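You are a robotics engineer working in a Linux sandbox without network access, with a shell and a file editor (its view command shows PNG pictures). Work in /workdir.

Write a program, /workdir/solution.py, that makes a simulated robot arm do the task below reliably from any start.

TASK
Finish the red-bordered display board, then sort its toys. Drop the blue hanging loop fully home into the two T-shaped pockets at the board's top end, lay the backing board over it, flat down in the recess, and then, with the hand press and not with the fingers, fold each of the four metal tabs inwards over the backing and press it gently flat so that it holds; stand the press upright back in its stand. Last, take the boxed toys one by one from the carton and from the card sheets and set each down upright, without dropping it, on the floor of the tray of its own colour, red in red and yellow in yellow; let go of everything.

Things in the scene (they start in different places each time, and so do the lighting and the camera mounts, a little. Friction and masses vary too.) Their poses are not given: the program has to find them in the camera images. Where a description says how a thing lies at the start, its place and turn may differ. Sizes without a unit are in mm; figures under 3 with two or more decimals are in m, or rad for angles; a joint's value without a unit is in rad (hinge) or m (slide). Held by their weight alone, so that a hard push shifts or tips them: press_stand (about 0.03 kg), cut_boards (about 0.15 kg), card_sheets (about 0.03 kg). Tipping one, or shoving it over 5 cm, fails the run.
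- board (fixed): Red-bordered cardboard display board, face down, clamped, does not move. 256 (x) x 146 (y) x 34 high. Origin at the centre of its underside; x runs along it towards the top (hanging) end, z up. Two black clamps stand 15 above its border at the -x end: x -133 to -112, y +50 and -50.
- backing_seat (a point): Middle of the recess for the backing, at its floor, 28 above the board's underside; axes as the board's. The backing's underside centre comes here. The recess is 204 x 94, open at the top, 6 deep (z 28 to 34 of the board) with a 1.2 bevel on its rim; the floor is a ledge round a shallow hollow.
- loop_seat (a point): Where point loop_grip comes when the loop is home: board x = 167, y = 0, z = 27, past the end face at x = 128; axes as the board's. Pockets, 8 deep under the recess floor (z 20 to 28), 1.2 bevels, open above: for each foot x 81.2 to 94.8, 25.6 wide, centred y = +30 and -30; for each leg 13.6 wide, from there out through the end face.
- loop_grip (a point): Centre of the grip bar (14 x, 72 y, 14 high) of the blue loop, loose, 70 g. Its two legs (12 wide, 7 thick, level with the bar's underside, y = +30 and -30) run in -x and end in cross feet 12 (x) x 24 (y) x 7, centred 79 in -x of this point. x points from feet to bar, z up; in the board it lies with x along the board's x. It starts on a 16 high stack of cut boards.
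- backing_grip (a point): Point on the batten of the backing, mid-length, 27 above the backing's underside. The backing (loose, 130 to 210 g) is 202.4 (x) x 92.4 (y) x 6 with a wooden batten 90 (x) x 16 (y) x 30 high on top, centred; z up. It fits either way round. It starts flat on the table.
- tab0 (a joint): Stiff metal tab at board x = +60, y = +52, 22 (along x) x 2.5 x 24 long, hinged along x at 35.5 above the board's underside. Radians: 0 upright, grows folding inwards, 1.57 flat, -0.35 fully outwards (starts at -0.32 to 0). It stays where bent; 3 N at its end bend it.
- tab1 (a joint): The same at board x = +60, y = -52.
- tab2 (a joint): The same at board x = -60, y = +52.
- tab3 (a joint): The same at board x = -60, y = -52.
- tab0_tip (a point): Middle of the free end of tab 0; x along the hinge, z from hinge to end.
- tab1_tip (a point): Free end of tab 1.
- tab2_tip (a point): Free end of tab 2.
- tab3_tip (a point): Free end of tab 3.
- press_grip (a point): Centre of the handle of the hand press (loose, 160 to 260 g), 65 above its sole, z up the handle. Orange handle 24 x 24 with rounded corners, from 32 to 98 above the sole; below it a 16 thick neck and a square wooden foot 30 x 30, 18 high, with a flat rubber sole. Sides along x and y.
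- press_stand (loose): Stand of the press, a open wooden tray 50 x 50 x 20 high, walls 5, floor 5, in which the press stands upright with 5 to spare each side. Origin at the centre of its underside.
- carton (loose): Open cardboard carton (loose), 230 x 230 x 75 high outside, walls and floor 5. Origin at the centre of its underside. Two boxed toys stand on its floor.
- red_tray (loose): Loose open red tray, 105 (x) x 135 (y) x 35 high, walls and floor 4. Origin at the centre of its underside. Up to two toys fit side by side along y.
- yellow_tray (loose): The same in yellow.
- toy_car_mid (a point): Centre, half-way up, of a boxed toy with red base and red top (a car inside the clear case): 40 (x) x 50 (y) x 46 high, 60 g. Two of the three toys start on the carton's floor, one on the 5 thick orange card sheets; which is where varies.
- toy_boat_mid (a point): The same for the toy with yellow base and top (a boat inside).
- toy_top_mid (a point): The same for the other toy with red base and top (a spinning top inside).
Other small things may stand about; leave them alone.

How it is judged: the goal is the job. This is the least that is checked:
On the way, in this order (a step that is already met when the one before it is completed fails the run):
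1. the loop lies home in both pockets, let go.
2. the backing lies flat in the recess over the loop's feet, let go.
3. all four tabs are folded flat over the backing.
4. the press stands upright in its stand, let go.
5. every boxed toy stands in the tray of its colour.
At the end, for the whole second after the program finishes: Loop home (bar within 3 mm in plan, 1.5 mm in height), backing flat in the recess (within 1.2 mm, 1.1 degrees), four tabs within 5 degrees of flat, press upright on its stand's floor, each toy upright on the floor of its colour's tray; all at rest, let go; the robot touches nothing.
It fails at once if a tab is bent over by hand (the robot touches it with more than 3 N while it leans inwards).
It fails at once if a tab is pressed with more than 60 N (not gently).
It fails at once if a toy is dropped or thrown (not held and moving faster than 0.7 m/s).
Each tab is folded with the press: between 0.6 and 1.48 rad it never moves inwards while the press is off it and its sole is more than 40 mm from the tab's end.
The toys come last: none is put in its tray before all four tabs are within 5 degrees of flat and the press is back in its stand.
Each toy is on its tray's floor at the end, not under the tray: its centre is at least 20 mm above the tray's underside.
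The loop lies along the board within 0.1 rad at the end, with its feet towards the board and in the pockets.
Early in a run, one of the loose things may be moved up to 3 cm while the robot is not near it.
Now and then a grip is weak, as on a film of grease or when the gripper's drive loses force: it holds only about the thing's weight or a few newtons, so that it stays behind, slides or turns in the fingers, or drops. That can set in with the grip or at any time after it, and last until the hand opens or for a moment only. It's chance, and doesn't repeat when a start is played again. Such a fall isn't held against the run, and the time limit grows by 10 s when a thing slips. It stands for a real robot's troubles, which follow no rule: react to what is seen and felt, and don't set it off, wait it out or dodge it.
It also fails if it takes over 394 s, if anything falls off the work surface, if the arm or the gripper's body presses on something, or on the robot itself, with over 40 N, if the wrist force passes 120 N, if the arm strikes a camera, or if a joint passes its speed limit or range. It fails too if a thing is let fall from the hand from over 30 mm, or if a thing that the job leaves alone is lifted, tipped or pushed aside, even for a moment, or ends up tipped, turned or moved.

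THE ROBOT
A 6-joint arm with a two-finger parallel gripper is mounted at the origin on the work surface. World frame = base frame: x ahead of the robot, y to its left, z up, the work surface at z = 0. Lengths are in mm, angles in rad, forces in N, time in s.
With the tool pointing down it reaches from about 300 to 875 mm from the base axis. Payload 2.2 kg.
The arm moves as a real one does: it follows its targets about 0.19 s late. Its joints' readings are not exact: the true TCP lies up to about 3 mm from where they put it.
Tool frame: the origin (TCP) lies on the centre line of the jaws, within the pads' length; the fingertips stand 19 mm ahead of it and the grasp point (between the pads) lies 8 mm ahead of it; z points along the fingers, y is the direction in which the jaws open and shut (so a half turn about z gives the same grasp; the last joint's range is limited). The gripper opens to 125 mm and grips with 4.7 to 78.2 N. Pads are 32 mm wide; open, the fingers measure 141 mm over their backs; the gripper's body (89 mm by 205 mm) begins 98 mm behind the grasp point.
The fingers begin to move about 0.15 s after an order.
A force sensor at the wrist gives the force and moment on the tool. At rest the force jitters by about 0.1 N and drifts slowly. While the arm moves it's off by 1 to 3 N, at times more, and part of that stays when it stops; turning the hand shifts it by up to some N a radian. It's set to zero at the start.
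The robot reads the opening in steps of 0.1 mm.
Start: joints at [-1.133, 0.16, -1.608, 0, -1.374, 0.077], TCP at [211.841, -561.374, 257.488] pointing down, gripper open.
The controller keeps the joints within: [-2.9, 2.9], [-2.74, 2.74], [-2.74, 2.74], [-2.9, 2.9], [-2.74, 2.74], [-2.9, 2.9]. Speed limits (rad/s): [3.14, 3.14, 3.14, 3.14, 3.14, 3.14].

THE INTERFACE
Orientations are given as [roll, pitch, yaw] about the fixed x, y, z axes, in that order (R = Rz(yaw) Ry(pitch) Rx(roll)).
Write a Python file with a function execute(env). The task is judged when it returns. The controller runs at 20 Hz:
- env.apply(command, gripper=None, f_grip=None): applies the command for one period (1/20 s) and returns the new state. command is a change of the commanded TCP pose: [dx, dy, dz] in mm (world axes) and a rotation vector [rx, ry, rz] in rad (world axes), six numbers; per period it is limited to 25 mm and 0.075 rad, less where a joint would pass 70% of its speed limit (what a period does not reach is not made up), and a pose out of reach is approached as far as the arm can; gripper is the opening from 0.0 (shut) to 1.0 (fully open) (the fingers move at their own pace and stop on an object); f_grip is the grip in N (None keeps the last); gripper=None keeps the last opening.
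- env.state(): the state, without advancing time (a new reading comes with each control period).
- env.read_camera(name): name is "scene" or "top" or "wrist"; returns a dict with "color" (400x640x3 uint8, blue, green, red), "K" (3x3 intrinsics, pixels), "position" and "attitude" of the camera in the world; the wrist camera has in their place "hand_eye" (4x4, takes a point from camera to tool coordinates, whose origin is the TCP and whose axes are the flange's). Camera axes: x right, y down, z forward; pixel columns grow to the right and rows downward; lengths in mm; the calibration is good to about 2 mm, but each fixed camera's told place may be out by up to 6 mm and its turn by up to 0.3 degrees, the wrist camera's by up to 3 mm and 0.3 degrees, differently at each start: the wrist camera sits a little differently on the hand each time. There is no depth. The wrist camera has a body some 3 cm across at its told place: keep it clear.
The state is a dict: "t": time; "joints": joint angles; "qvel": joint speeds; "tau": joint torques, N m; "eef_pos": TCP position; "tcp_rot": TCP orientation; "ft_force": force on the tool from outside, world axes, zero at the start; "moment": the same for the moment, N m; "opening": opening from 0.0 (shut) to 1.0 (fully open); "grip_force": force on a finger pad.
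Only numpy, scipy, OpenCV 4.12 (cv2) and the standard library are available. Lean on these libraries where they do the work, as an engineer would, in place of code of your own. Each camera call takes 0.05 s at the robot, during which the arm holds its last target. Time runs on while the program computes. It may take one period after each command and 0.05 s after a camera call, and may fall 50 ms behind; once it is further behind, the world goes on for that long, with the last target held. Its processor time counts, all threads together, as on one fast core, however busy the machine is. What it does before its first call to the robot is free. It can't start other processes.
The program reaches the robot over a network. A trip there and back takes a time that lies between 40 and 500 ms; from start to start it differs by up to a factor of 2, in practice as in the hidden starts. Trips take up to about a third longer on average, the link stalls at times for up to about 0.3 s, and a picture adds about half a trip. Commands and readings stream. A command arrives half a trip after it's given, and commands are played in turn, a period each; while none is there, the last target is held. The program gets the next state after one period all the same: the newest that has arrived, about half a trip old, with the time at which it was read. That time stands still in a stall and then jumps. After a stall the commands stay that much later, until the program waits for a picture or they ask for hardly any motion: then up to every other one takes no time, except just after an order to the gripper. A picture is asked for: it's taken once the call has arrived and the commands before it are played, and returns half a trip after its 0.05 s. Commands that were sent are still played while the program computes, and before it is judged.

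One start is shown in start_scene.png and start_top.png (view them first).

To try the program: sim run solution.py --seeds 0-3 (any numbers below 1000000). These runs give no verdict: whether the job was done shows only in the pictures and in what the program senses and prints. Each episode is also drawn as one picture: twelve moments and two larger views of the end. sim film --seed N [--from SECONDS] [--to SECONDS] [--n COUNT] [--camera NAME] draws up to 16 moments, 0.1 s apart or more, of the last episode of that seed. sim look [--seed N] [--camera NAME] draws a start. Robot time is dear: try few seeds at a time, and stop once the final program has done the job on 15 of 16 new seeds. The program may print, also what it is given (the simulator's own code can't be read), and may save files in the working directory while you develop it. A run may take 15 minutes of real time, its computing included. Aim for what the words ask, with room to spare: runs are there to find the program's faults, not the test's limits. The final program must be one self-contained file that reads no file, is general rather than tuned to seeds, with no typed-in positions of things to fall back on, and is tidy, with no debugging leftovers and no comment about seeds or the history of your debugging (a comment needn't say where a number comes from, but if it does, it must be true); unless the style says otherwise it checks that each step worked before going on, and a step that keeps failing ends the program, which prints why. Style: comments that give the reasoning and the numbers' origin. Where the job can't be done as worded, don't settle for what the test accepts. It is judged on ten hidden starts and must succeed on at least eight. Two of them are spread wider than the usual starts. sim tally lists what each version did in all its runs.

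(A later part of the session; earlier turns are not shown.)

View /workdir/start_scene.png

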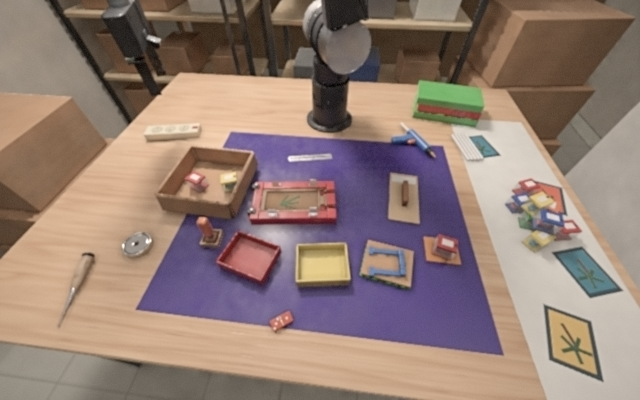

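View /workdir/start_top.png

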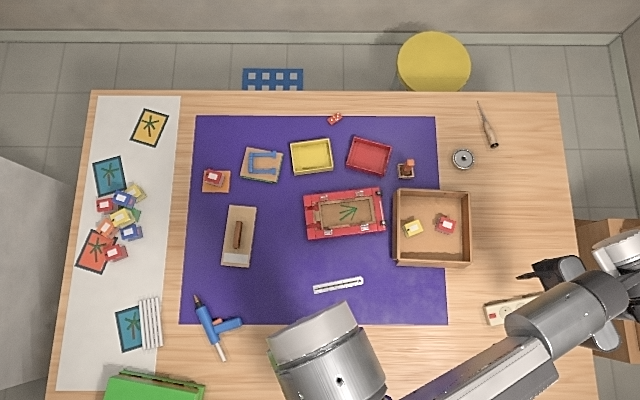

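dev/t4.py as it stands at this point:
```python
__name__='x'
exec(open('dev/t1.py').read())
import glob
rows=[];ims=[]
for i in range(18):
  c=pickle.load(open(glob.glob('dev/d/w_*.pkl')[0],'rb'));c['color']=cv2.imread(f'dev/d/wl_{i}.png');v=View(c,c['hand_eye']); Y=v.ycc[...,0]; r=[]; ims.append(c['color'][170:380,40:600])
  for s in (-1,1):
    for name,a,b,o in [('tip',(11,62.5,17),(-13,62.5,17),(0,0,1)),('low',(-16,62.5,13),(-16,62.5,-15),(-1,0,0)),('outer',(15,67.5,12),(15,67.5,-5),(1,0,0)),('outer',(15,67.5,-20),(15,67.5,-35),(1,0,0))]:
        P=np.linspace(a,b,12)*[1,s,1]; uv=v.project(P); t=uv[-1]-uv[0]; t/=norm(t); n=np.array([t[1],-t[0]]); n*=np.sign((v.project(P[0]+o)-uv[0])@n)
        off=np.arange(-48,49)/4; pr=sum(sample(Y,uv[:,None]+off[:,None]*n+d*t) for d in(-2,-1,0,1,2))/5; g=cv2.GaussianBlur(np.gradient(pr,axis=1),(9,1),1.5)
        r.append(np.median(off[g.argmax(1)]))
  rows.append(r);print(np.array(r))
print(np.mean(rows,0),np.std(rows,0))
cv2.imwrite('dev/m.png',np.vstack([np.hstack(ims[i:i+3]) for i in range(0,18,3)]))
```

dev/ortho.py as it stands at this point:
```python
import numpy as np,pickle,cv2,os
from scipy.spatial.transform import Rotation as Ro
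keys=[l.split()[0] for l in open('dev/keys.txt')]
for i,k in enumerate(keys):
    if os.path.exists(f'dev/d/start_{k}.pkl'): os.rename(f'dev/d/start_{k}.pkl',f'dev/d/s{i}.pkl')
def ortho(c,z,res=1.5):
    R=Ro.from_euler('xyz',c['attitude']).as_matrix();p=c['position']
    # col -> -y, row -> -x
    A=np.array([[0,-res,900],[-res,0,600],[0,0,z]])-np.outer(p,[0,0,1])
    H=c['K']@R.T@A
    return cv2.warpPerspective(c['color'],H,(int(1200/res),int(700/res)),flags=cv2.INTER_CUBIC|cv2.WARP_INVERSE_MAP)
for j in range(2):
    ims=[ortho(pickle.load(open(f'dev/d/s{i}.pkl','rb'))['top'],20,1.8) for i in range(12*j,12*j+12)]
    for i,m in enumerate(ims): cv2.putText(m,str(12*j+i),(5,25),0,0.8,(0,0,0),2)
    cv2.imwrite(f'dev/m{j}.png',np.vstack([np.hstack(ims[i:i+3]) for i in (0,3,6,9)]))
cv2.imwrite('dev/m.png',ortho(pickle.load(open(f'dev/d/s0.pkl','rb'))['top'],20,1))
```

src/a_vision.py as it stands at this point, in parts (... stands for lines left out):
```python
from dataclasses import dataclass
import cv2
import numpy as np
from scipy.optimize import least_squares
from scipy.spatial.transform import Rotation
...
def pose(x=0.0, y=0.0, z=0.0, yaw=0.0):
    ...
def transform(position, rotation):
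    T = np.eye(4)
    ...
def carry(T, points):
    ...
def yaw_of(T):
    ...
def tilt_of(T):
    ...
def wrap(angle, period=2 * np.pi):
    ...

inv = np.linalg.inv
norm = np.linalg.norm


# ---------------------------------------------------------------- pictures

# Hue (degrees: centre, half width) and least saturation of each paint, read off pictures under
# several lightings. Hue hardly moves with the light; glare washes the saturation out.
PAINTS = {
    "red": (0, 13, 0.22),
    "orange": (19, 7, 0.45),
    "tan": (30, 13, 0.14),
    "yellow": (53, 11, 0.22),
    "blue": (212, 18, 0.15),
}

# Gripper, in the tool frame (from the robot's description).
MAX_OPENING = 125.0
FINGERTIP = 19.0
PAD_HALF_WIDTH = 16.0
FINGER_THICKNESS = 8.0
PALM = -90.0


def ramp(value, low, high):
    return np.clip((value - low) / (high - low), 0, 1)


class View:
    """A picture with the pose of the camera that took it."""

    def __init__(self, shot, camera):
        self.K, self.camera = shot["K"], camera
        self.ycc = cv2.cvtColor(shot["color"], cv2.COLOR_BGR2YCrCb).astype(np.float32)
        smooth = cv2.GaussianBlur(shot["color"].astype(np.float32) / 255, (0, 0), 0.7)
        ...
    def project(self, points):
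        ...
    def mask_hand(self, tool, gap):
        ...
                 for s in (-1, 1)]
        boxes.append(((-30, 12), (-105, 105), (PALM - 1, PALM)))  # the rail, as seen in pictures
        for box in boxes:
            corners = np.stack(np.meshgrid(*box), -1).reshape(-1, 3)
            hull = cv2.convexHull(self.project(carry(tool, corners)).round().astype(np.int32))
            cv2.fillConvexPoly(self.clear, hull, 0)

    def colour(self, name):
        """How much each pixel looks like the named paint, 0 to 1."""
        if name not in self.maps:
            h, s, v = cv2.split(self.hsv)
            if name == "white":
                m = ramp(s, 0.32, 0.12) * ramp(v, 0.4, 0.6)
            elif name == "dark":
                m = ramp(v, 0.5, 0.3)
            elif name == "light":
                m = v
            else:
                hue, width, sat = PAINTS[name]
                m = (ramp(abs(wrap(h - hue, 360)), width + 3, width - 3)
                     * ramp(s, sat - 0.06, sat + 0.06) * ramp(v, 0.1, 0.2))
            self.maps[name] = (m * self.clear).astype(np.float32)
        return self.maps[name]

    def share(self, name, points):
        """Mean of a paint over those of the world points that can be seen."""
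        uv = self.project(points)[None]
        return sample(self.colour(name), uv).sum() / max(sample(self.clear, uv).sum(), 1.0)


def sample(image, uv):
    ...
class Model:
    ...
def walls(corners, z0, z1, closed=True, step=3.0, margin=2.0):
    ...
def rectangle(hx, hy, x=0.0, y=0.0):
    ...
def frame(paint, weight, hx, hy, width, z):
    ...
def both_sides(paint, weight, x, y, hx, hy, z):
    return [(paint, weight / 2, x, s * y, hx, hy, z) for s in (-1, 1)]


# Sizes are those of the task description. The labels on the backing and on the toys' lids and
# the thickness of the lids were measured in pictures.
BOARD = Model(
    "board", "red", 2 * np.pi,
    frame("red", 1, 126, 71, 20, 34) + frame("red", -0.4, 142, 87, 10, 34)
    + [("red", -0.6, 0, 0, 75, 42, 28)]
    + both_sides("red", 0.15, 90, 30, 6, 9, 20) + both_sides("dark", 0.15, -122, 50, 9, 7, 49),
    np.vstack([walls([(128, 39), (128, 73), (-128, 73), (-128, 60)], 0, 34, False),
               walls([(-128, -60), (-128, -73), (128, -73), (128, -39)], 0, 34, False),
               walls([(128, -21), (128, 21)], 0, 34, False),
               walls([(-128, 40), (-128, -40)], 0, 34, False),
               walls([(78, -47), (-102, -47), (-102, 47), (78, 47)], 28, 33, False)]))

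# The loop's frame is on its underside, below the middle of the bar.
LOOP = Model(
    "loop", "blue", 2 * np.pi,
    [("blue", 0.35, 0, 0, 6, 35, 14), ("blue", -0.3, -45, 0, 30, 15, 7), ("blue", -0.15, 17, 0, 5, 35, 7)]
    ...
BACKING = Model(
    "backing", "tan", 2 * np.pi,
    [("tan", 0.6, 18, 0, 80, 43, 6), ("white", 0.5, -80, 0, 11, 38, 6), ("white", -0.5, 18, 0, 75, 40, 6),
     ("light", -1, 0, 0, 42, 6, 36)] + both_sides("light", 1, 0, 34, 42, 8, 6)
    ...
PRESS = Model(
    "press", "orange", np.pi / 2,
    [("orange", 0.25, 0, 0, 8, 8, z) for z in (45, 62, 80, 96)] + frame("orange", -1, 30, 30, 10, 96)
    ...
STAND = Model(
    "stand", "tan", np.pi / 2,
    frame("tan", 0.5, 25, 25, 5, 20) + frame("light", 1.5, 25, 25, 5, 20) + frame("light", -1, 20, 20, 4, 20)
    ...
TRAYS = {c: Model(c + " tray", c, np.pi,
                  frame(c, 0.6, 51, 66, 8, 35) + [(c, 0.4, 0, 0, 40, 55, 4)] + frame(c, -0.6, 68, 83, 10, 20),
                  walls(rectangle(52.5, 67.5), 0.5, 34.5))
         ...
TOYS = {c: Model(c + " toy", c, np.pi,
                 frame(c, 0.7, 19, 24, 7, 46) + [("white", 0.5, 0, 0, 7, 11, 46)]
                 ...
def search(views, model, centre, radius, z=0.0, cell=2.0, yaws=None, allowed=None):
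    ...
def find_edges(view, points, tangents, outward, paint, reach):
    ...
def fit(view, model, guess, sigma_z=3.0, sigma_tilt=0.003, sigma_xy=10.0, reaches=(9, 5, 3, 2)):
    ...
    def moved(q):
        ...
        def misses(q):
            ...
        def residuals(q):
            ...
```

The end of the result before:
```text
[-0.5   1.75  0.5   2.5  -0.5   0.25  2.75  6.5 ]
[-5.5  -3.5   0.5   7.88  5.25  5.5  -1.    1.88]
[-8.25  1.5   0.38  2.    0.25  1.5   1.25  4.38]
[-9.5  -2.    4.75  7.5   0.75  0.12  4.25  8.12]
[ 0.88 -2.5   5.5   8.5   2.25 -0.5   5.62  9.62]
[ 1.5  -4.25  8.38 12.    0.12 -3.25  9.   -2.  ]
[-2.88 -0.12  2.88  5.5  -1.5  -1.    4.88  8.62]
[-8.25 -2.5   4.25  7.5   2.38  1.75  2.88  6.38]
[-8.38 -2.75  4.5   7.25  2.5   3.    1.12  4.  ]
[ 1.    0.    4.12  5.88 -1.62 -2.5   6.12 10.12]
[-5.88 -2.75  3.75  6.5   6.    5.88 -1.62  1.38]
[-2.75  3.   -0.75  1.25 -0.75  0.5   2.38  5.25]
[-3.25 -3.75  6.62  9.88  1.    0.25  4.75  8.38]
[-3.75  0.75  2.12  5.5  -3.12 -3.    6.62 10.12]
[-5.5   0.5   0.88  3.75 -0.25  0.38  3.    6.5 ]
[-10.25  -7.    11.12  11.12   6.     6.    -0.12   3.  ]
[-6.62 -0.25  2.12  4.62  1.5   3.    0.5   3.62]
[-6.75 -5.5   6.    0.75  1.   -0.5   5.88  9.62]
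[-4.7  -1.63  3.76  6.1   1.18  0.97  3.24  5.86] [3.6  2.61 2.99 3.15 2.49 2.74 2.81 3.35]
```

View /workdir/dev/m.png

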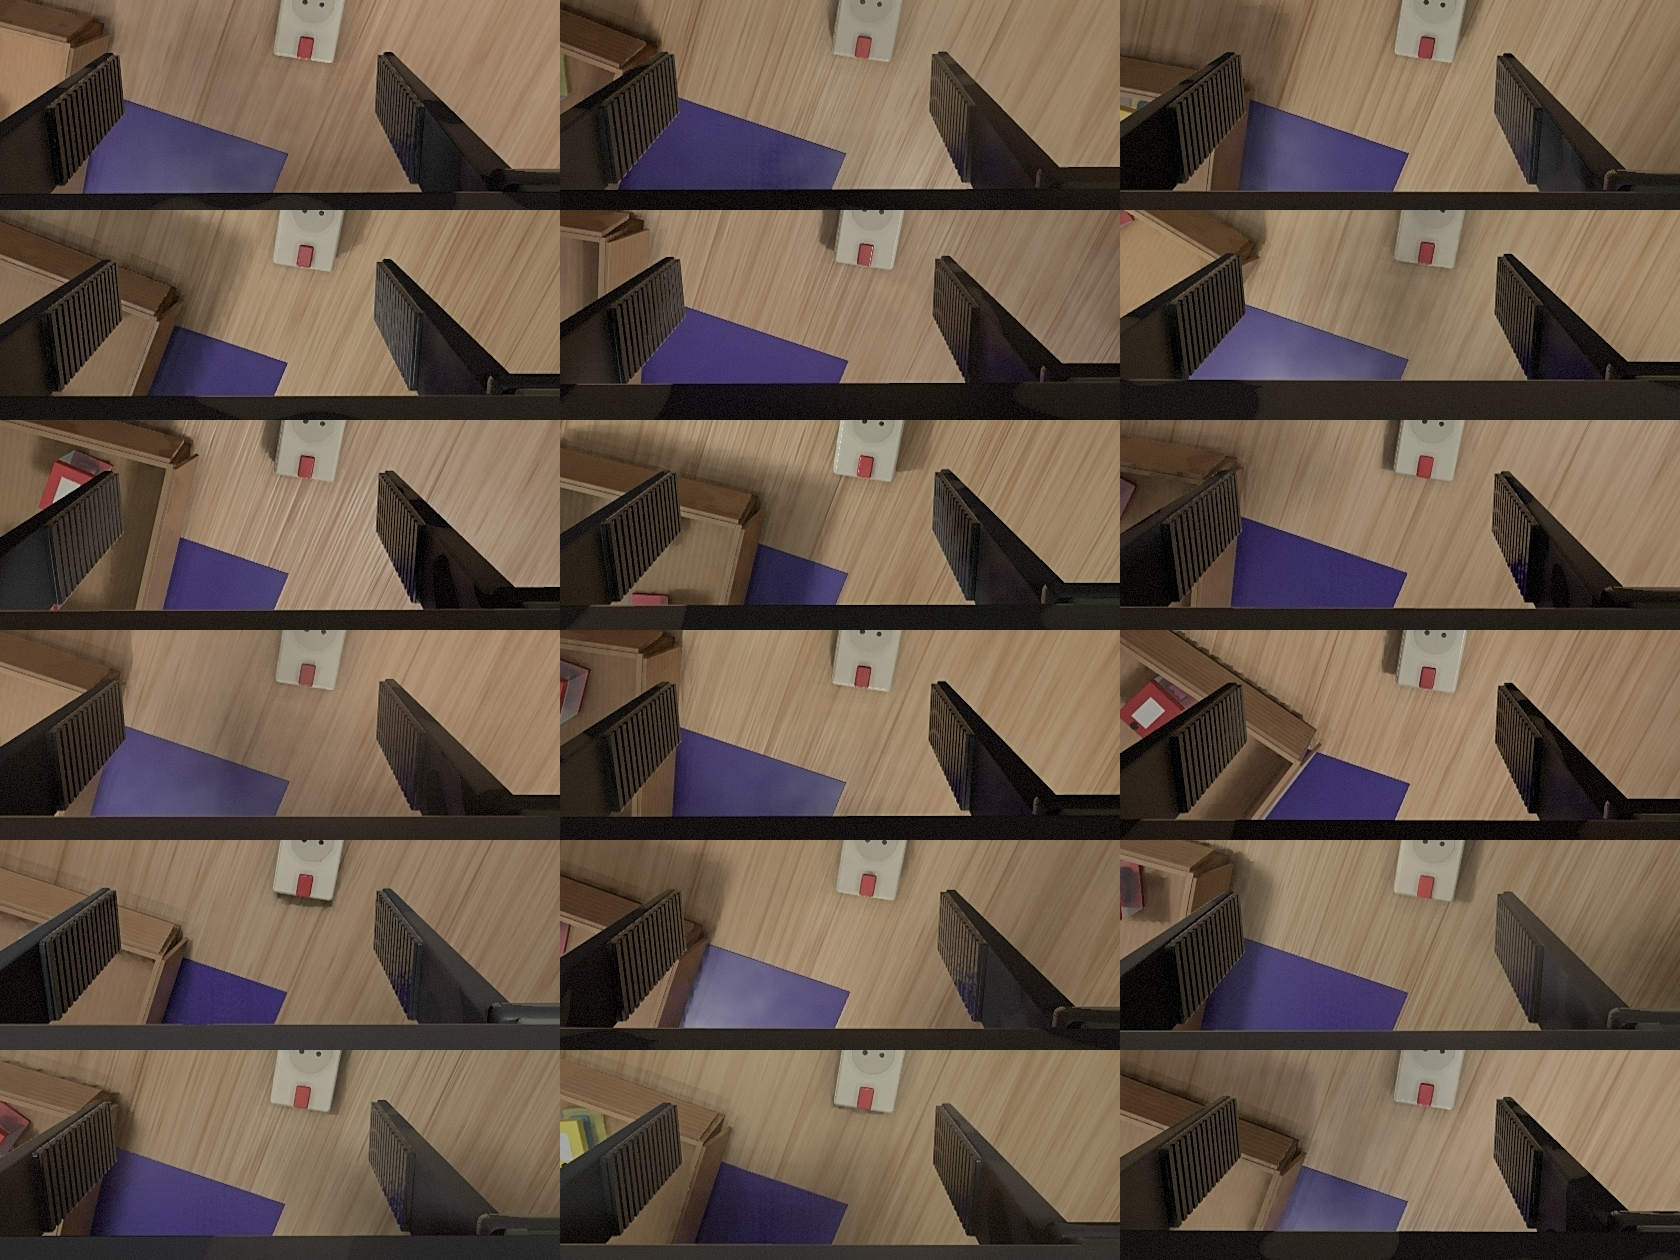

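```bash
cd /workdir; cat >> src/a_vision.py <<'E'


def calibrate_wrist(shot):
    """Hand-eye transform, shifted so that the open fingers appear where they are seen.

    The told mount is up to 3 mm out. The fingers are in view, black, and at the very distance
    at which the camera has to be right.
    """
    y = MAX_OPENING / 2
    # Lines of a finger's silhouette: from, to, outwards. The pad's two follow from the robot's
    # description; the finger's back edge was fitted to pictures.
    lines = [((11, y, FINGERTIP), (-13, y, FINGERTIP), (0, 0, 1)),
             ((-PAD_HALF_WIDTH, y, 14), (-PAD_HALF_WIDTH, y, -14), (-1, 0, 0)),
             ((15, Y0, 12), (15, Y1, -30), (1, 0, 0))]
    view = View(shot, shot["hand_eye"])
    brightness = np.log(view.ycc[..., 0] + 30)
    points, normals = [], []
    for side in np.array([(1, 1, 1), (1, -1, 1)]):
        for start, end, outward in lines:
            line = np.linspace(start, end, 12) * side
            a, b, out = view.project([line[0], line[-1], line[0] + outward])
            normal = (b - a)[::-1] * [1, -1] / norm(b - a)
            points += list(line)
            normals += [normal * np.sign((out - a) @ normal)] * len(line)
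    shift = np.zeros(3)
    for span, width in ((5.0, 2.5), (1.2, 1.2), (0.4, 0.8)):
        shifts = shift + np.stack(np.meshgrid(*[np.linspace(-span, span, 13)] * 3), -1).reshape(-1, 3)
        uv, step = view.project(np.array(points) - shifts[:, None]), width * np.array(normals)
        contrast = sum(sample(brightness, uv + k * step) - sample(brightness, uv - k * step) for k in (0.4, 1))
        shift = shifts[contrast.sum(1).argmax()]
    return pose(*shift) @ shot["hand_eye"]
E
cat > dev/t5.py <<'E'
__name__='x'
exec(open('dev/t1.py').read())
import glob
Y0,Y1=68.3,70.0
c=pickle.load(open(glob.glob('dev/d/w_*.pkl')[0],'rb'));rows=[];sh=[]
for i in range(18):
  c['color']=cv2.imread(f'dev/d/wl_{i}.png');t=time.process_time();he=calibrate_wrist(c);t=time.process_time()-t;v=View(c,he); Y=v.ycc[...,0]; r=[]
  for s in (-1,1):
    for name,a,b,o in [('tip',(11,62.5,19),(-13,62.5,19),(0,0,1)),('low',(-16,62.5,13),(-16,62.5,-15),(-1,0,0)),('outer',(15,Y0,12),(15,Y0*.75+Y1*.25,1.5),(1,0,0)),('outer',(15,Y0*.25+Y1*.75,-19.5),(15,Y1,-30),(1,0,0))]:
        P=np.linspace(a,b,12)*[1,s,1]; uv=v.project(P); t_=uv[-1]-uv[0]; t_/=norm(t_); n=np.array([t_[1],-t_[0]]); n*=np.sign((v.project(P[0]+o)-uv[0])@n)
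        off=np.arange(-24,25)/8; pr=sum(sample(Y,uv[:,None]+off[:,None]*n+d*t_) for d in(-2,-1,0,1,2))/5; g=cv2.GaussianBlur(np.gradient(pr,axis=1),(19,1),3)
        r.append(np.median(off[g.argmax(1)]))
  rows.append(r);sh.append((he-c['hand_eye'])[:3,3]);print(sh[-1],np.array(r),round(t,2))
print(np.mean(sh,0),np.mean(rows,0),np.std(rows,0))
E
python3 dev/t5.py
cat > dev/t6.py <<'E'
__name__='x'
exec(open('dev/t1.py').read())
ims=[]
for i in range(24):
    d=pickle.load(open(f'dev/d/s{i}.pkl','rb'))
    top,sc=[View(d[n],transform(d[n]['position'],Rotation.from_euler('xyz',d[n]['attitude']))) for n in('top','scene')]
    im=cv2.resize(d['top']['color'],None,fx=1.5,fy=1.5);t=time.process_time();o=[];taken=[]
    def allowed(x,y):
        r=np.hypot(x,y);ok=(r>280)&(r<875)&(x>150)
        for T,hx,hy in taken:
            I=inv(T);ok&=(abs(I[0,0]*x+I[0,1]*y+I[0,3])>hx)|(abs(I[1,0]*x+I[1,1]*y+I[1,3])>hy)
        return ok
    for m,z,h,cell in[(BOARD,0,(140,85),6),(TRAYS['red'],0,(65,80),5),(TRAYS['yellow'],0,(65,80),5),(LOOP,16,(30,40),4),(BACKING,0,(110,55),5),(TOYS['red'],5,(40,45),3),(TOYS['red'],5,(40,45),3),(TOYS['yellow'],5,(40,45),3),(TOYS['red'],5,(40,45),3),(TOYS['yellow'],5,(40,45),3),(PRESS,5,(40,40),3),(PRESS,5,(40,40),3)]:
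        T,s=search([top,sc] if m is PRESS else [top],m,(450,0),620,z,cell,[0] if m is PRESS else None,allowed);taken.append((T,*h));o.append(s)
        draw(im,top,m,T,(0,255,0) if len(o) not in(9,10,12) else (255,255,0),1.5)
    print(i,np.array(o),round(time.process_time()-t,1));ims.append(im[100:480,100:766])
for j in(0,1): cv2.imwrite(f'dev/m{j}.png',np.vstack([np.hstack(ims[12*j+i:12*j+i+3]) for i in (0,3,6,9)]))
E
python3 dev/t6.py
```

View /workdir/dev/m1.png

```text
[ 0.33 -0.2   2.83] [-0.19  1.06  0.    0.25  0.38  0.25  1.38  2.81] 0.06
[0.07 2.9  3.5 ] [ 1.62  1.19 -0.56  0.38  0.   -0.25  2.12  3.  ] 0.05
[0.   0.33 2.43] [ 0.06  2.12 -1.25 -1.38 -0.19  1.    0.12  0.75] 0.05
[-1.73  0.07  0.9 ] [ 0.56  0.62  0.    0.25  0.25  1.75 -0.25  0.5 ] 0.05
[-1.77  0.53 -0.43] [0.   0.88 0.12 0.38 0.12 0.12 1.75 3.  ] 0.06
[-3.9  -0.4   0.93] [-0.06  0.88  0.    0.25  0.5   1.38  0.12  0.62] 0.05
[-1.4  -0.77  2.37] [-2.12  0.62 -0.12  0.19  0.25  1.75 -0.25  0.38] 0.05
[-2.47  1.63  3.67] [ 0.    3.   -3.   -3.   -0.25  0.94 -0.12  0.5 ] 0.05
[-0.5   1.6   3.93] [-0.06  0.62  0.44  1.    0.12  0.31  1.38  1.94] 0.05
[-1.8  -0.97  2.63] [-0.19  1.    1.25  0.12  0.62  1.25  0.19  0.62] 0.04
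[ 0.    2.1  -0.77] [-1.69  0.75 -0.12  0.12  0.5   1.75 -0.12  0.62] 0.04
[ 0.57 -0.83  0.63] [-1.94  0.88 -0.12  0.25  0.38  1.62  0.25  0.38] 0.04
[-2.37  0.77  3.97] [-0.12  1.    0.12  0.38  0.25  1.    0.5   1.31] 0.04
[-1.93 -1.13  4.9 ] [-0.12  1.69 -0.75 -0.38  0.56  1.12  0.25  0.5 ] 0.05
[0.   0.2  3.77] [-0.19  0.94 -0.19  0.38  0.31 -0.12  1.75  3.  ] 0.05
[-2.83  3.6   5.37] [-0.12  3.   -0.75 -3.    0.25  1.5  -0.38  0.44] 0.05
[0.13 0.9  3.13] [0.   1.   0.12 0.5  0.12 1.12 0.5  1.25] 0.05
[-3.67  1.03  5.43] [ 0.    1.69 -1.12 -0.38  0.38  1.12  0.    0.44] 0.04
[-1.29  0.63  2.73] [-0.25  1.27 -0.33 -0.2   0.25  0.98  0.51  1.23] [0.85 0.72 0.86 1.09 0.23 0.63 0.77 1.  ]
0 [1.1  0.87 0.88 0.79 1.24 0.98 0.92 0.93 0.38 0.37 0.38 0.31] 2.7
1 [1.07 0.85 0.91 0.81 1.23 0.94 0.9  0.91 0.33 0.32 0.46 0.34] 2.4
2 [1.05 0.78 0.6  0.84 1.19 1.03 0.9  0.66 0.38 0.3  0.67 0.2 ] 2.4
3 [1.08 0.86 0.38 0.76 1.15 1.05 1.02 0.42 0.37 0.31 0.41 0.26] 2.5
4 [1.01 0.83 0.6  0.82 1.16 1.12 1.12 0.52 0.44 0.38 0.26 0.21] 2.4
5 [1.11 0.84 0.65 0.85 1.16 0.91 0.88 0.71 0.4  0.37 0.46 0.14] 2.3
6 [1.08 0.81 0.71 0.89 1.17 0.95 0.93 0.57 0.43 0.39 0.44 0.21] 2.4
7 [1.08 0.86 0.73 0.76 1.2  1.05 0.99 0.94 0.39 0.34 0.67 0.12] 2.4
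8 [1.11 0.87 0.88 0.89 1.16 1.05 0.95 0.8  0.44 0.34 0.36 0.28] 2.3
9 [1.17 0.86 0.28 0.86 1.24 1.01 0.99 0.41 0.38 0.31 0.41 0.28] 2.3
10 [1.12 0.83 0.93 0.8  1.16 0.91 0.91 0.86 0.37 0.36 0.29 0.18] 2.3
11 [1.05 0.88 0.91 0.75 1.16 1.07 0.77 0.9  0.42 0.38 0.41 0.3 ] 1.9
12 [1.04 0.77 0.89 0.85 1.14 1.12 0.92 1.01 0.44 0.31 0.34 0.28] 1.8
13 [1.13 0.84 0.64 0.63 0.84 0.98 0.94 0.42 0.38 0.42 0.46 0.33] 2.0
14 [1.09 0.84 0.43 0.86 1.2  1.06 1.05 0.49 0.42 0.4  0.39 0.33] 2.4
15 [1.06 0.85 0.82 0.65 1.13 1.03 0.97 0.99 0.43 0.3  0.33 0.25] 2.3
16 [1.12 0.86 0.87 0.85 1.09 1.1  0.89 1.04 0.46 0.43 0.27 0.23] 2.2
17 [1.16 0.81 0.6  0.84 1.19 1.   1.   0.54 0.39 0.38 0.26 0.16] 2.1
18 [1.01 0.78 0.85 0.88 1.17 1.03 0.8  0.91 0.41 0.39 0.45 0.25] 2.2
19 [1.03 0.79 0.23 0.78 1.09 1.1  0.94 0.49 0.43 0.33 0.23 0.16] 2.4
20 [1.03 0.82 0.71 0.89 1.12 1.1  0.94 0.45 0.45 0.36 0.32 0.15] 2.3
21 [1.04 0.86 0.32 0.52 1.12 1.04 0.99 0.32 0.31 0.29 0.77 0.24] 2.2
22 [1.09 0.85 0.52 0.51 1.17 1.06 0.84 0.75 0.41 0.35 0.46 0.3 ] 2.0
23 [1.03 0.88 0.65 0.83 1.22 1.02 0.85 0.76 0.42 0.38 0.55 0.3 ] 2.1
```

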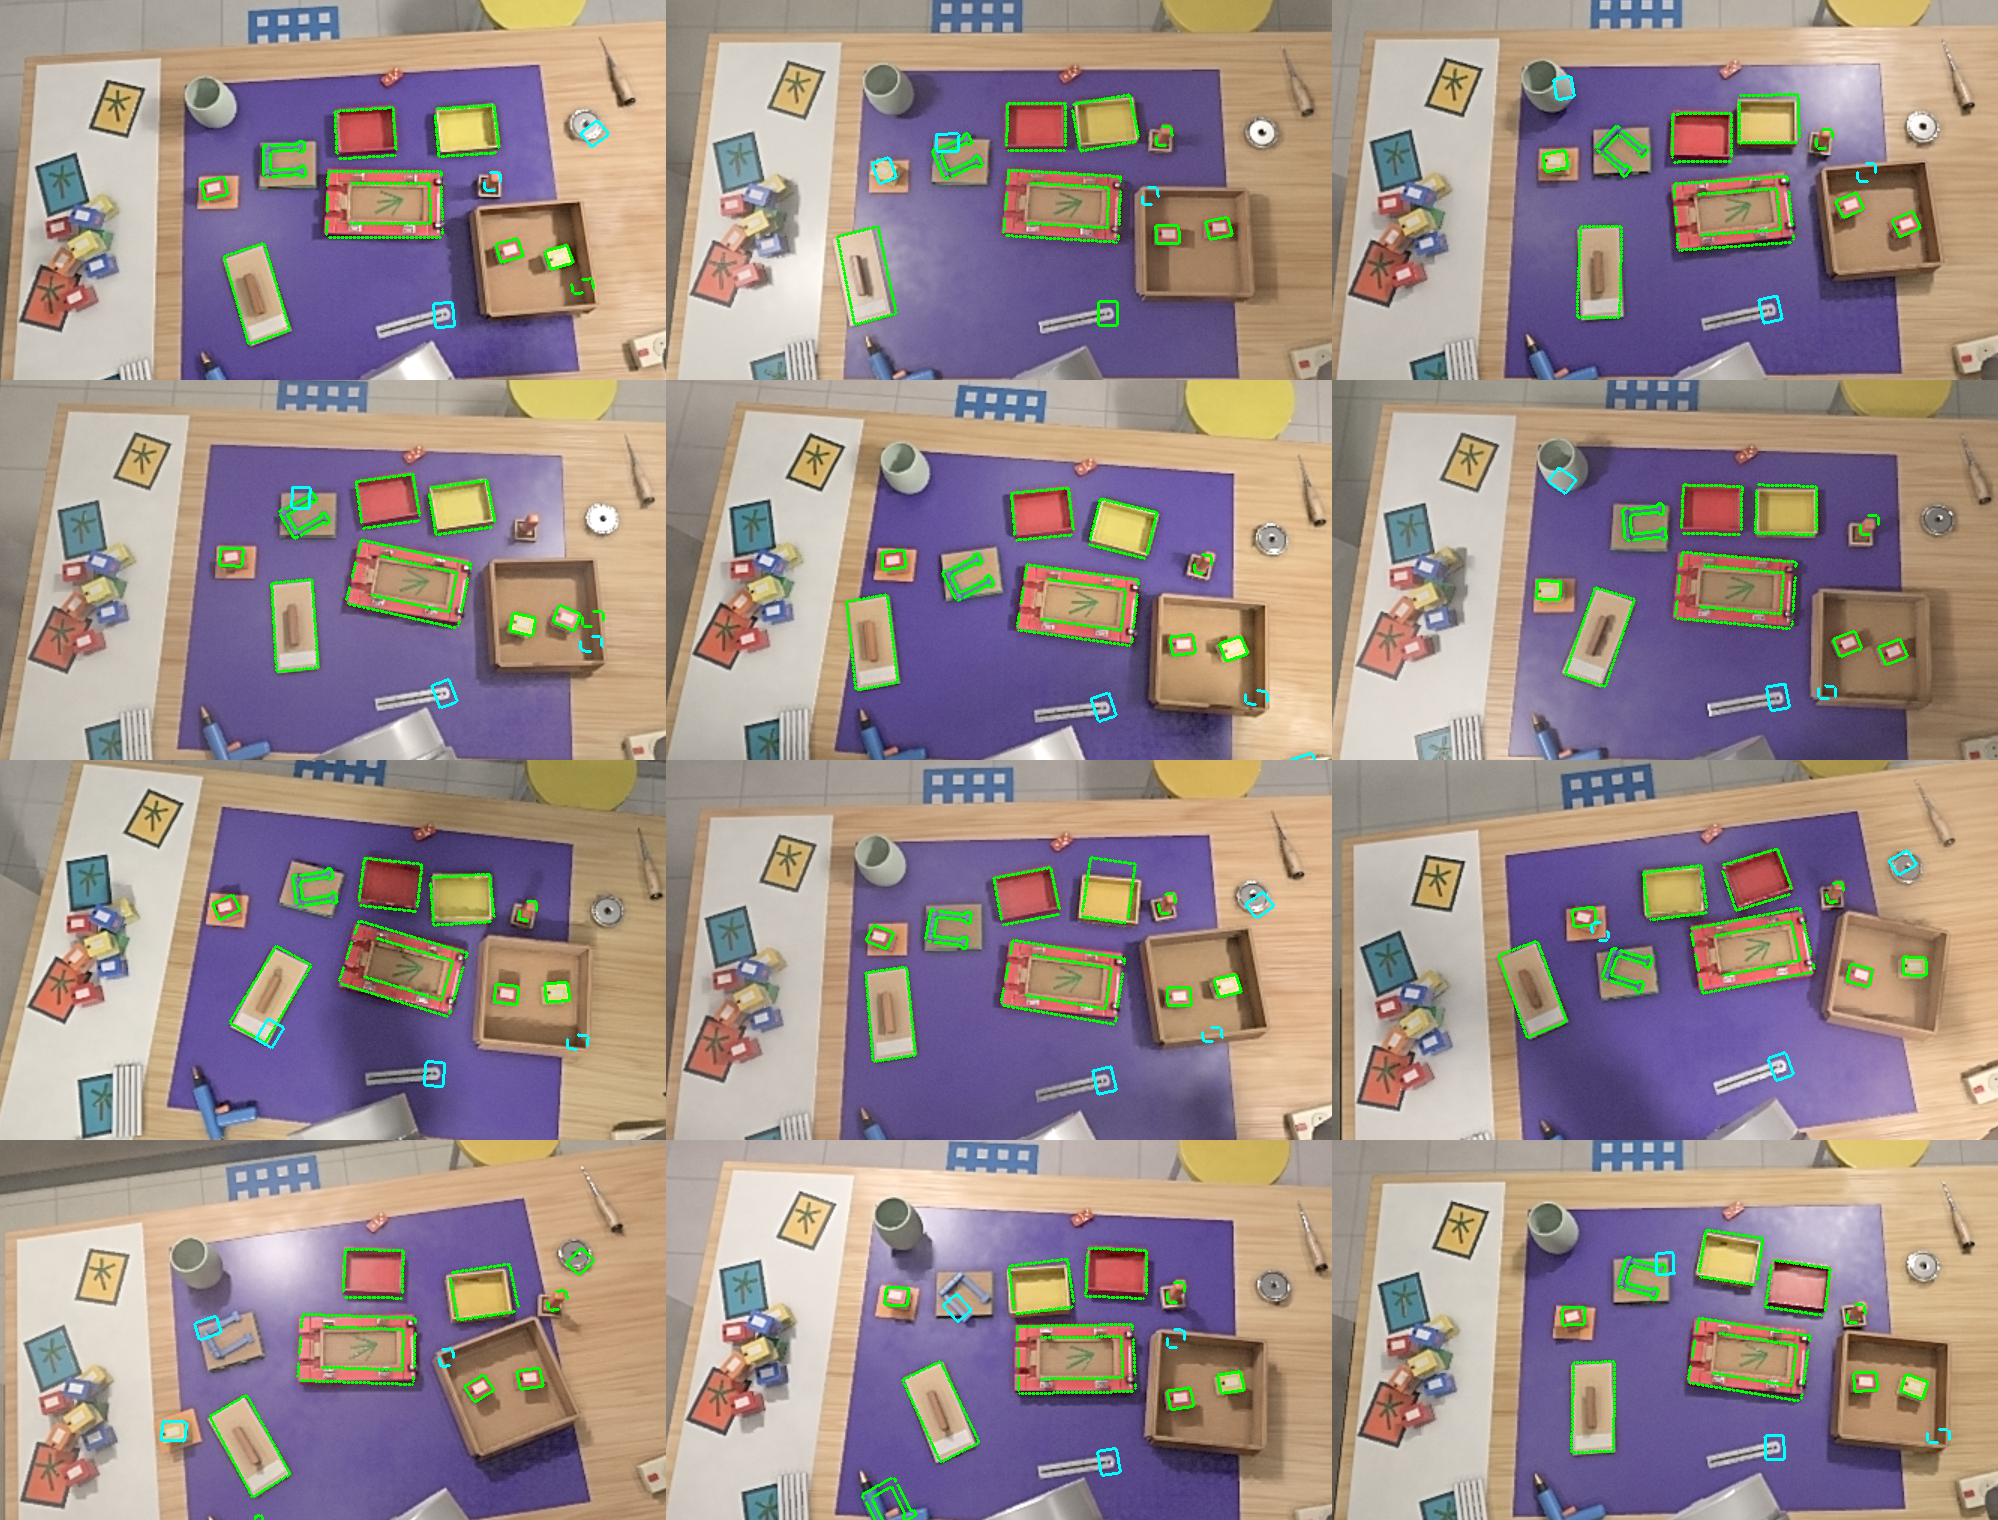

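```bash
cd /workdir; cat > dev/t7.py <<'E'
__name__='x'
exec(open('dev/t1.py').read())
# hand-read press (stand) centres from the rectified mosaics
px=[(507,148),(1145-666,155),(1868-1332,158),(495,525-388),(1141-666,531-388),(1752-1332,590-388),(522,927-776),(1203-666,933-776),(1841-1332,937-776),(483,1297-1164),(1162-666,1307-1164),(1793-1332,1312-1164),(467,197),(1135-666,130),(1797-1332,145),(499,531-388),(1178-666,558-388),(1830-1332,538-388),(490,917-776),(1147-666,911-776),(1832-1332,925-776),(551,1345-1164),(1141-666,1311-1164),(1840-1332,1352-1164)]
PR=[(900-1.8*r,600-1.8*c) for c,r in px];pickle.dump(PR,open('dev/d/press.pkl','wb'))
ims=[]
for i in range(24):
    d=pickle.load(open(f'dev/d/s{i}.pkl','rb'))
    top,sc=[View(d[n],transform(d[n]['position'],Rotation.from_euler('xyz',d[n]['attitude']))) for n in('top','scene')]
    def hs(v,P): return sample(v.hsv,v.project(np.array([P],float))[None])[0,0]*[1,100,100]
    T,s=search([top],TRAYS['yellow'],(680,-50),200,0,5)
    print(i,*[hs(v,P).round().astype(int) for v in (top,sc) for P in((650,-600,0),(680,560,0),T[:3,3],(*PR[i],80))])
    r=[]
    for v,n in((top,'top'),(sc,'scene')):
        u=v.project(np.array([*PR[i],50]));r.append(cv2.resize(cv2.getRectSubPix(d[n]['color'],(40,40),tuple(u)),None,fx=4,fy=4,interpolation=cv2.INTER_CUBIC))
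    ims.append(np.hstack(r))
cv2.imwrite('dev/m.png',np.vstack([np.hstack(ims[i:i+6]) for i in (0,6,12,18)]))
E
python3 dev/t7.py
```

View /workdir/dev/m.png

```text
0 [28 40 66] [37  7 81] [50 54 78] [19 62 61] [27 33 65] [36  6 84] [48 39 77] [17 49 61]
1 [34 38 63] [42  8 81] [53 52 79] [21 54 77] [30 34 65] [33  8 86] [50 40 84] [19 47 62]
2 [31 39 72] [33  6 90] [45 54 84] [17 53 67] [29 35 70] [32  9 87] [42 44 82] [18 53 63]
3 [31 42 73] [ 40   5 100] [43 55 87] [17 53 69] [30 37 68] [39  9 86] [40 45 83] [18 49 74]
4 [30 42 72] [37  7 85] [45 56 80] [21 43 94] [28 36 66] [33  9 81] [41 38 76] [14 50 55]
5 [33 38 66] [45  6 83] [46 55 79] [20 52 77] [30 35 64] [35  7 88] [42 42 81] [15 48 61]
6 [30 36 81] [37  7 84] [47 53 80] [18 50 76] [28 32 80] [33  9 83] [43 42 80] [16 47 64]
7 [30 38 82] [32  6 90] [47 49 90] [18 52 80] [29 33 75] [33  9 83] [45 42 83] [19 52 73]
8 [30 36 88] [41  8 75] [50 51 81] [18 55 70] [29 29 91] [40  8 75] [48 38 80] [17 46 58]
9 [29 40 69] [36  9 84] [42 57 79] [17 57 62] [27 34 69] [32  8 89] [39 43 75] [11 56 46]
10 [30 42 60] [35  7 81] [54 53 77] [19 55 66] [29 35 61] [35  7 85] [51 38 80] [17 38 81]
11 [30 46 74] [39  9 78] [53 53 81] [17 52 77] [26 38 76] [30 10 79] [49 39 81] [ 8 37 66]
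12 [30 32 92] [37  6 84] [51 50 94] [18 49 82] [30 28 84] [38  8 78] [49 39 88] [17 46 60]
13 [32 38 71] [38  6 86] [47 53 81] [18 52 64] [32 31 71] [41  6 86] [45 40 82] [14 55 50]
14 [31 36 78] [35  7 80] [43 45 91] [18 65 55] [30 33 80] [35  9 82] [41 42 90] [16 48 69]
15 [33 31 86] [39  7 83] [51 46 92] [12 49 54] [31 28 84] [34  7 83] [50 38 91] [10 46 58]
16 [33 35 90] [39  7 84] [51 49 92] [18 56 66] [31 32 81] [40  8 79] [48 37 88] [19 37 90]
17 [31 37 66] [33  6 82] [45 54 79] [18 54 68] [32 31 69] [41  7 87] [44 39 82] [307  28  43]
18 [36 35 74] [43  6 85] [50 51 78] [20 50 85] [33 32 71] [36  9 83] [46 40 75] [17 51 57]
19 [30 34 89] [35  7 81] [42 54 91] [16 49 77] [29 28 82] [36  7 76] [38 39 81] [11 53 43]
20 [31 36 85] [31  6 77] [46 50 81] [18 55 66] [31 31 81] [38  7 75] [44 41 78] [16 50 60]
21 [30 38 77] [36  8 90] [43 53 88] [20 52 82] [28 34 71] [34 10 85] [39 44 79] [18 55 70]
22 [32 34 79] [30  6 93] [45 48 92] [16 68 52] [32 30 73] [37  7 85] [43 40 84] [18 47 82]
23 [34 36 81] [37  7 84] [46 47 93] [19 49 80] [32 33 76] [36  9 79] [43 42 87] [16 48 78]
```

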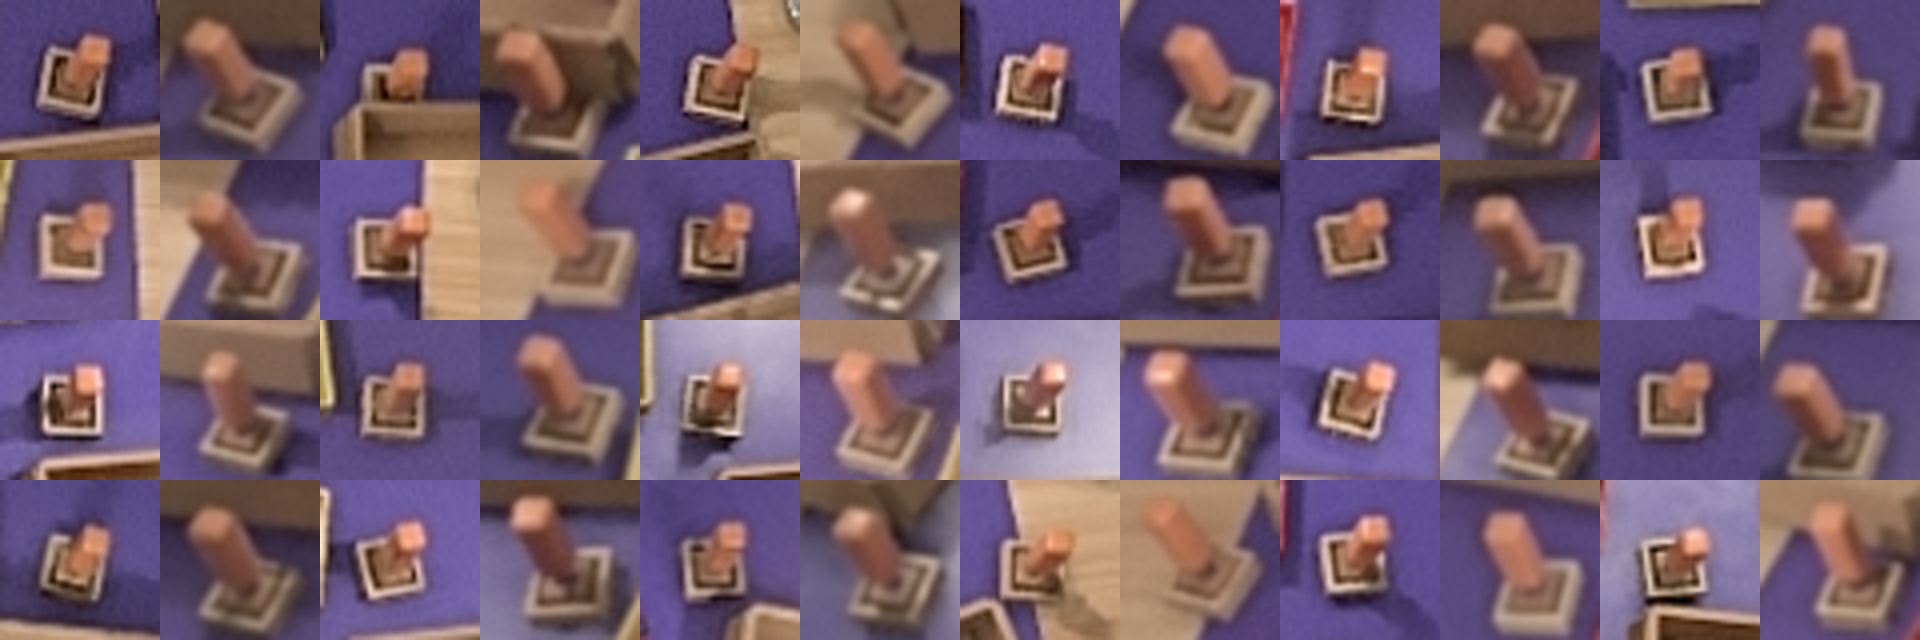

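```bash
cd /workdir; python3 - <<'E'
s=open('src/a_vision.py').read()
a=s.index("# Hue (degrees");b=s.index("# Gripper, in the tool")
s=s[:a]+s[b:]
a=s.index("    def colour(self");b=s.index("    def share(")
s=s[:a]+'''    def colour(self, name):
        """How much each pixel looks like the named paint, 0 to 1."""
        if name not in self.maps:
            self.maps[name] = (PAINTS[name](*cv2.split(self.hsv)) * self.clear).astype(np.float32)
        return self.maps[name]

'''+s[b:]
s=s.replace('''class View:''','''def hue_near(h, centre, width):
    return ramp(abs(wrap(h - centre, 360)), width + 3, width - 3)


# Paints by hue (degrees), saturation and value, read off pictures under many lightings. Hue hardly
# moves with the light, while glare washes the saturation out. Yellow (hue 42 to 54) comes close to
# wood (28 to 36), so it is told by its excess of green, 2 G - R - B; blue is told from the purple
# mat by G - R. Both are written here in hue and saturation, as shares of the value.
PAINTS = {
    "red": lambda h, s, v: hue_near(h, 0, 13) * ramp(s, 0.16, 0.28) * ramp(v, 0.1, 0.2),
    "orange": lambda h, s, v: hue_near(h, 16.5, 7.5) * ramp(s, 0.33, 0.45) * ramp(v, 0.2, 0.3),
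    "tan": lambda h, s, v: hue_near(h, 30, 13) * ramp(s, 0.08, 0.2) * ramp(v, 0.1, 0.2),
    "yellow": lambda h, s, v: hue_near(h, 50, 20) * ramp(s * (h / 30 - 1), 0.05, 0.14) * ramp(v, 0.1, 0.2),
    "blue": lambda h, s, v: hue_near(h, 212, 32) * ramp(s * (4 - h / 60), 0.0, 0.08) * ramp(v, 0.15, 0.3),
    "white": lambda h, s, v: ramp(s, 0.32, 0.12) * ramp(v, 0.4, 0.6),
    "dark": lambda h, s, v: ramp(v, 0.5, 0.3),
    "light": lambda h, s, v: v,
}


class View:''')
s=s.replace('("blue", -0.3, -45, 0, 30, 15, 7),','("blue", -0.5, -45, 0, 30, 15, 7), ("tan", 0.25, -45, 0, 25, 12, 0),\n    ')
s=s.replace("(-PAD_HALF_WIDTH, y, 14), (-PAD_HALF_WIDTH, y, -14)","(-XL, y, 14), (-XL, y, -14)")
open('src/a_vision.py','w').write(s)
E
sed -i 's/^Y0,Y1=.*/Y0,Y1,XL=68.3,70.3,17.0/; s/(-16,62.5,13),(-16,62.5,-15)/(-XL,62.5,13),(-XL,62.5,-15)/' dev/t5.py; python3 dev/t5.py
sed -i 's/    print(i,np.array(o)/    print(i,np.round(np.hypot(*(taken[10][0][:2,3]-pickle.load(open("dev\/d\/press.pkl","rb"))[i]))),np.array(o)/' dev/t6.py;python3 dev/t6.py
```

```text
[-0.2  -0.37  3.4 ] [-0.06  0.12 -0.75 -1.    0.88  0.12  0.25  0.75] 0.05
[-0.7   2.5   2.17] [-0.25  0.19 -1.75 -1.25  0.25  0.38  0.12  0.38] 0.04
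[0.27 0.13 2.8 ] [-0.12  0.   -0.62 -0.88  0.38  0.12  0.25  0.38] 0.05
[-2.    0.13  6.6 ] [ 0.06 -0.38 -0.38 -0.38  3.    0.88 -0.12  0.25] 0.04
[-2.3   0.27 -0.23] [-0.31 -0.25 -0.62 -0.75  0.75  0.25  0.44  0.75] 0.04
[-3.9  -0.33  0.8 ] [ 0.   -0.5  -0.12 -0.12  0.25  0.25  0.19  0.25] 0.04
[-1.33 -0.57  3.57] [-3.   -0.56 -0.12 -0.25  0.38  0.31  0.12  0.5 ] 0.04
[-1.4   0.9   2.27] [-3.   -0.38 -0.75 -0.5   0.62  0.38  0.25  0.62] 0.04
[-1.1   1.53  4.03] [-0.06  0.   -0.62 -0.62  0.25  0.    0.25  0.31] 0.04
[-1.8  -0.9   2.77] [ 0.06 -0.38  1.06 -0.25  0.56  0.12  0.25  0.25] 0.04
[ 0.07  2.17 -0.77] [-1.5  -0.62 -0.12 -0.12  0.38  0.56  0.    0.38] 0.04
[ 0.63 -0.77  0.43] [-2.   -0.5  -0.12  0.    0.12  0.5   0.38  0.12] 0.04
[-2.57  0.77  4.03] [-0.12 -0.25 -0.38 -0.38  0.25  0.12  0.12  0.44] 0.04
[-1.87 -1.1   4.83] [-0.12  0.12 -0.75 -0.62  0.44  0.    0.38  0.25] 0.04
[-1.1   0.2   3.97] [ 0.    1.12 -2.38 -2.69  0.31  0.   -0.12  0.25] 0.04
[-2.77  3.73  5.23] [ 0.    1.88 -0.88 -3.   -0.12  0.12 -0.12  0.25] 0.05
[0.   0.9  3.73] [ 0.5  -0.19 -0.12 -0.06  0.44  0.25  0.25  0.62] 0.05
[-3.53  1.03  5.23] [-0.25  0.   -0.88 -0.44  0.38  0.    0.12  0.25] 0.04
[-1.42  0.57  3.05] [-0.57 -0.03 -0.57 -0.74  0.53  0.24  0.17  0.39] [1.03 0.61 0.69 0.81 0.64 0.23 0.17 0.18]
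0 2.0 [1.1  0.87 0.9  1.   1.24 0.98 0.92 0.94 0.38 0.5  0.47 0.26] 2.7
1 2.0 [1.07 0.85 0.91 0.99 1.23 0.94 0.9  0.89 0.33 0.32 0.5  0.28] 2.5
2 4.0 [1.05 0.78 0.8  1.03 1.19 1.03 0.9  0.91 0.38 0.3  0.73 0.28] 2.2
3 4.0 [1.08 0.86 0.77 0.94 1.15 1.05 1.02 0.42 0.37 0.34 0.6  0.29] 2.2
4 5.0 [1.01 0.83 0.82 1.03 1.16 1.12 1.12 0.8  0.44 0.38 0.3  0.29] 2.1
5 3.0 [1.11 0.84 0.85 1.11 1.16 0.91 0.88 0.84 0.4  0.37 0.62 0.25] 2.1
6 8.0 [1.08 0.81 0.85 1.04 1.17 0.95 0.93 0.78 0.43 0.39 0.64 0.24] 2.3
7 6.0 [1.08 0.86 0.83 0.94 1.2  1.05 0.99 0.95 0.39 0.34 0.73 0.23] 2.4
8 4.0 [1.11 0.87 0.89 1.1  1.16 1.05 0.95 0.86 0.44 0.36 0.32 0.3 ] 2.4
9 8.0 [1.17 0.86 0.76 1.05 1.24 1.01 0.99 0.84 0.41 0.56 0.59 0.24] 2.4
10 9.0 [1.12 0.83 0.92 0.97 1.16 0.91 0.91 0.82 0.37 0.44 0.48 0.28] 2.3
11 9.0 [1.05 0.88 0.92 0.95 1.16 1.07 0.77 0.84 0.42 0.49 0.42 0.26] 2.3
12 4.0 [1.04 0.77 0.92 1.02 1.14 1.12 0.92 0.99 0.44 0.32 0.52 0.29] 2.4
13 4.0 [1.13 0.84 0.82 0.81 0.84 0.98 0.94 0.67 0.42 0.39 0.67 0.37] 2.3
14 3.0 [1.09 0.84 0.75 1.02 1.2  1.06 1.05 0.85 0.42 0.39 0.57 0.22] 2.4
15 243.0 [1.06 0.85 0.88 0.81 1.13 1.03 0.97 1.03 0.43 0.3  0.33 0.27] 2.3
16 5.0 [1.12 0.86 0.89 1.06 1.09 1.1  0.89 0.96 0.46 0.43 0.38 0.23] 2.4
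17 14.0 [1.16 0.81 0.83 1.02 1.19 1.   1.   0.83 0.39 0.4  0.41 0.25] 2.3
18 1.0 [1.01 0.78 0.88 1.12 1.17 1.03 0.8  0.87 0.41 0.39 0.57 0.28] 2.3
19 6.0 [1.03 0.79 0.67 0.91 1.09 1.1  0.94 0.8  0.43 0.36 0.34 0.25] 2.4
20 6.0 [1.03 0.82 0.83 1.09 1.12 1.1  0.94 0.89 0.45 0.36 0.48 0.27] 2.4
21 5.0 [1.04 0.86 0.74 0.55 1.12 1.04 0.99 0.71 0.32 0.29 0.73 0.3 ] 2.3
22 5.0 [1.09 0.85 0.74 0.67 1.17 1.06 0.84 0.99 0.41 0.35 0.61 0.24] 2.3
23 7.0 [1.03 0.88 0.82 1.   1.22 1.02 0.85 0.9  0.42 0.4  0.68 0.23] 2.1
```

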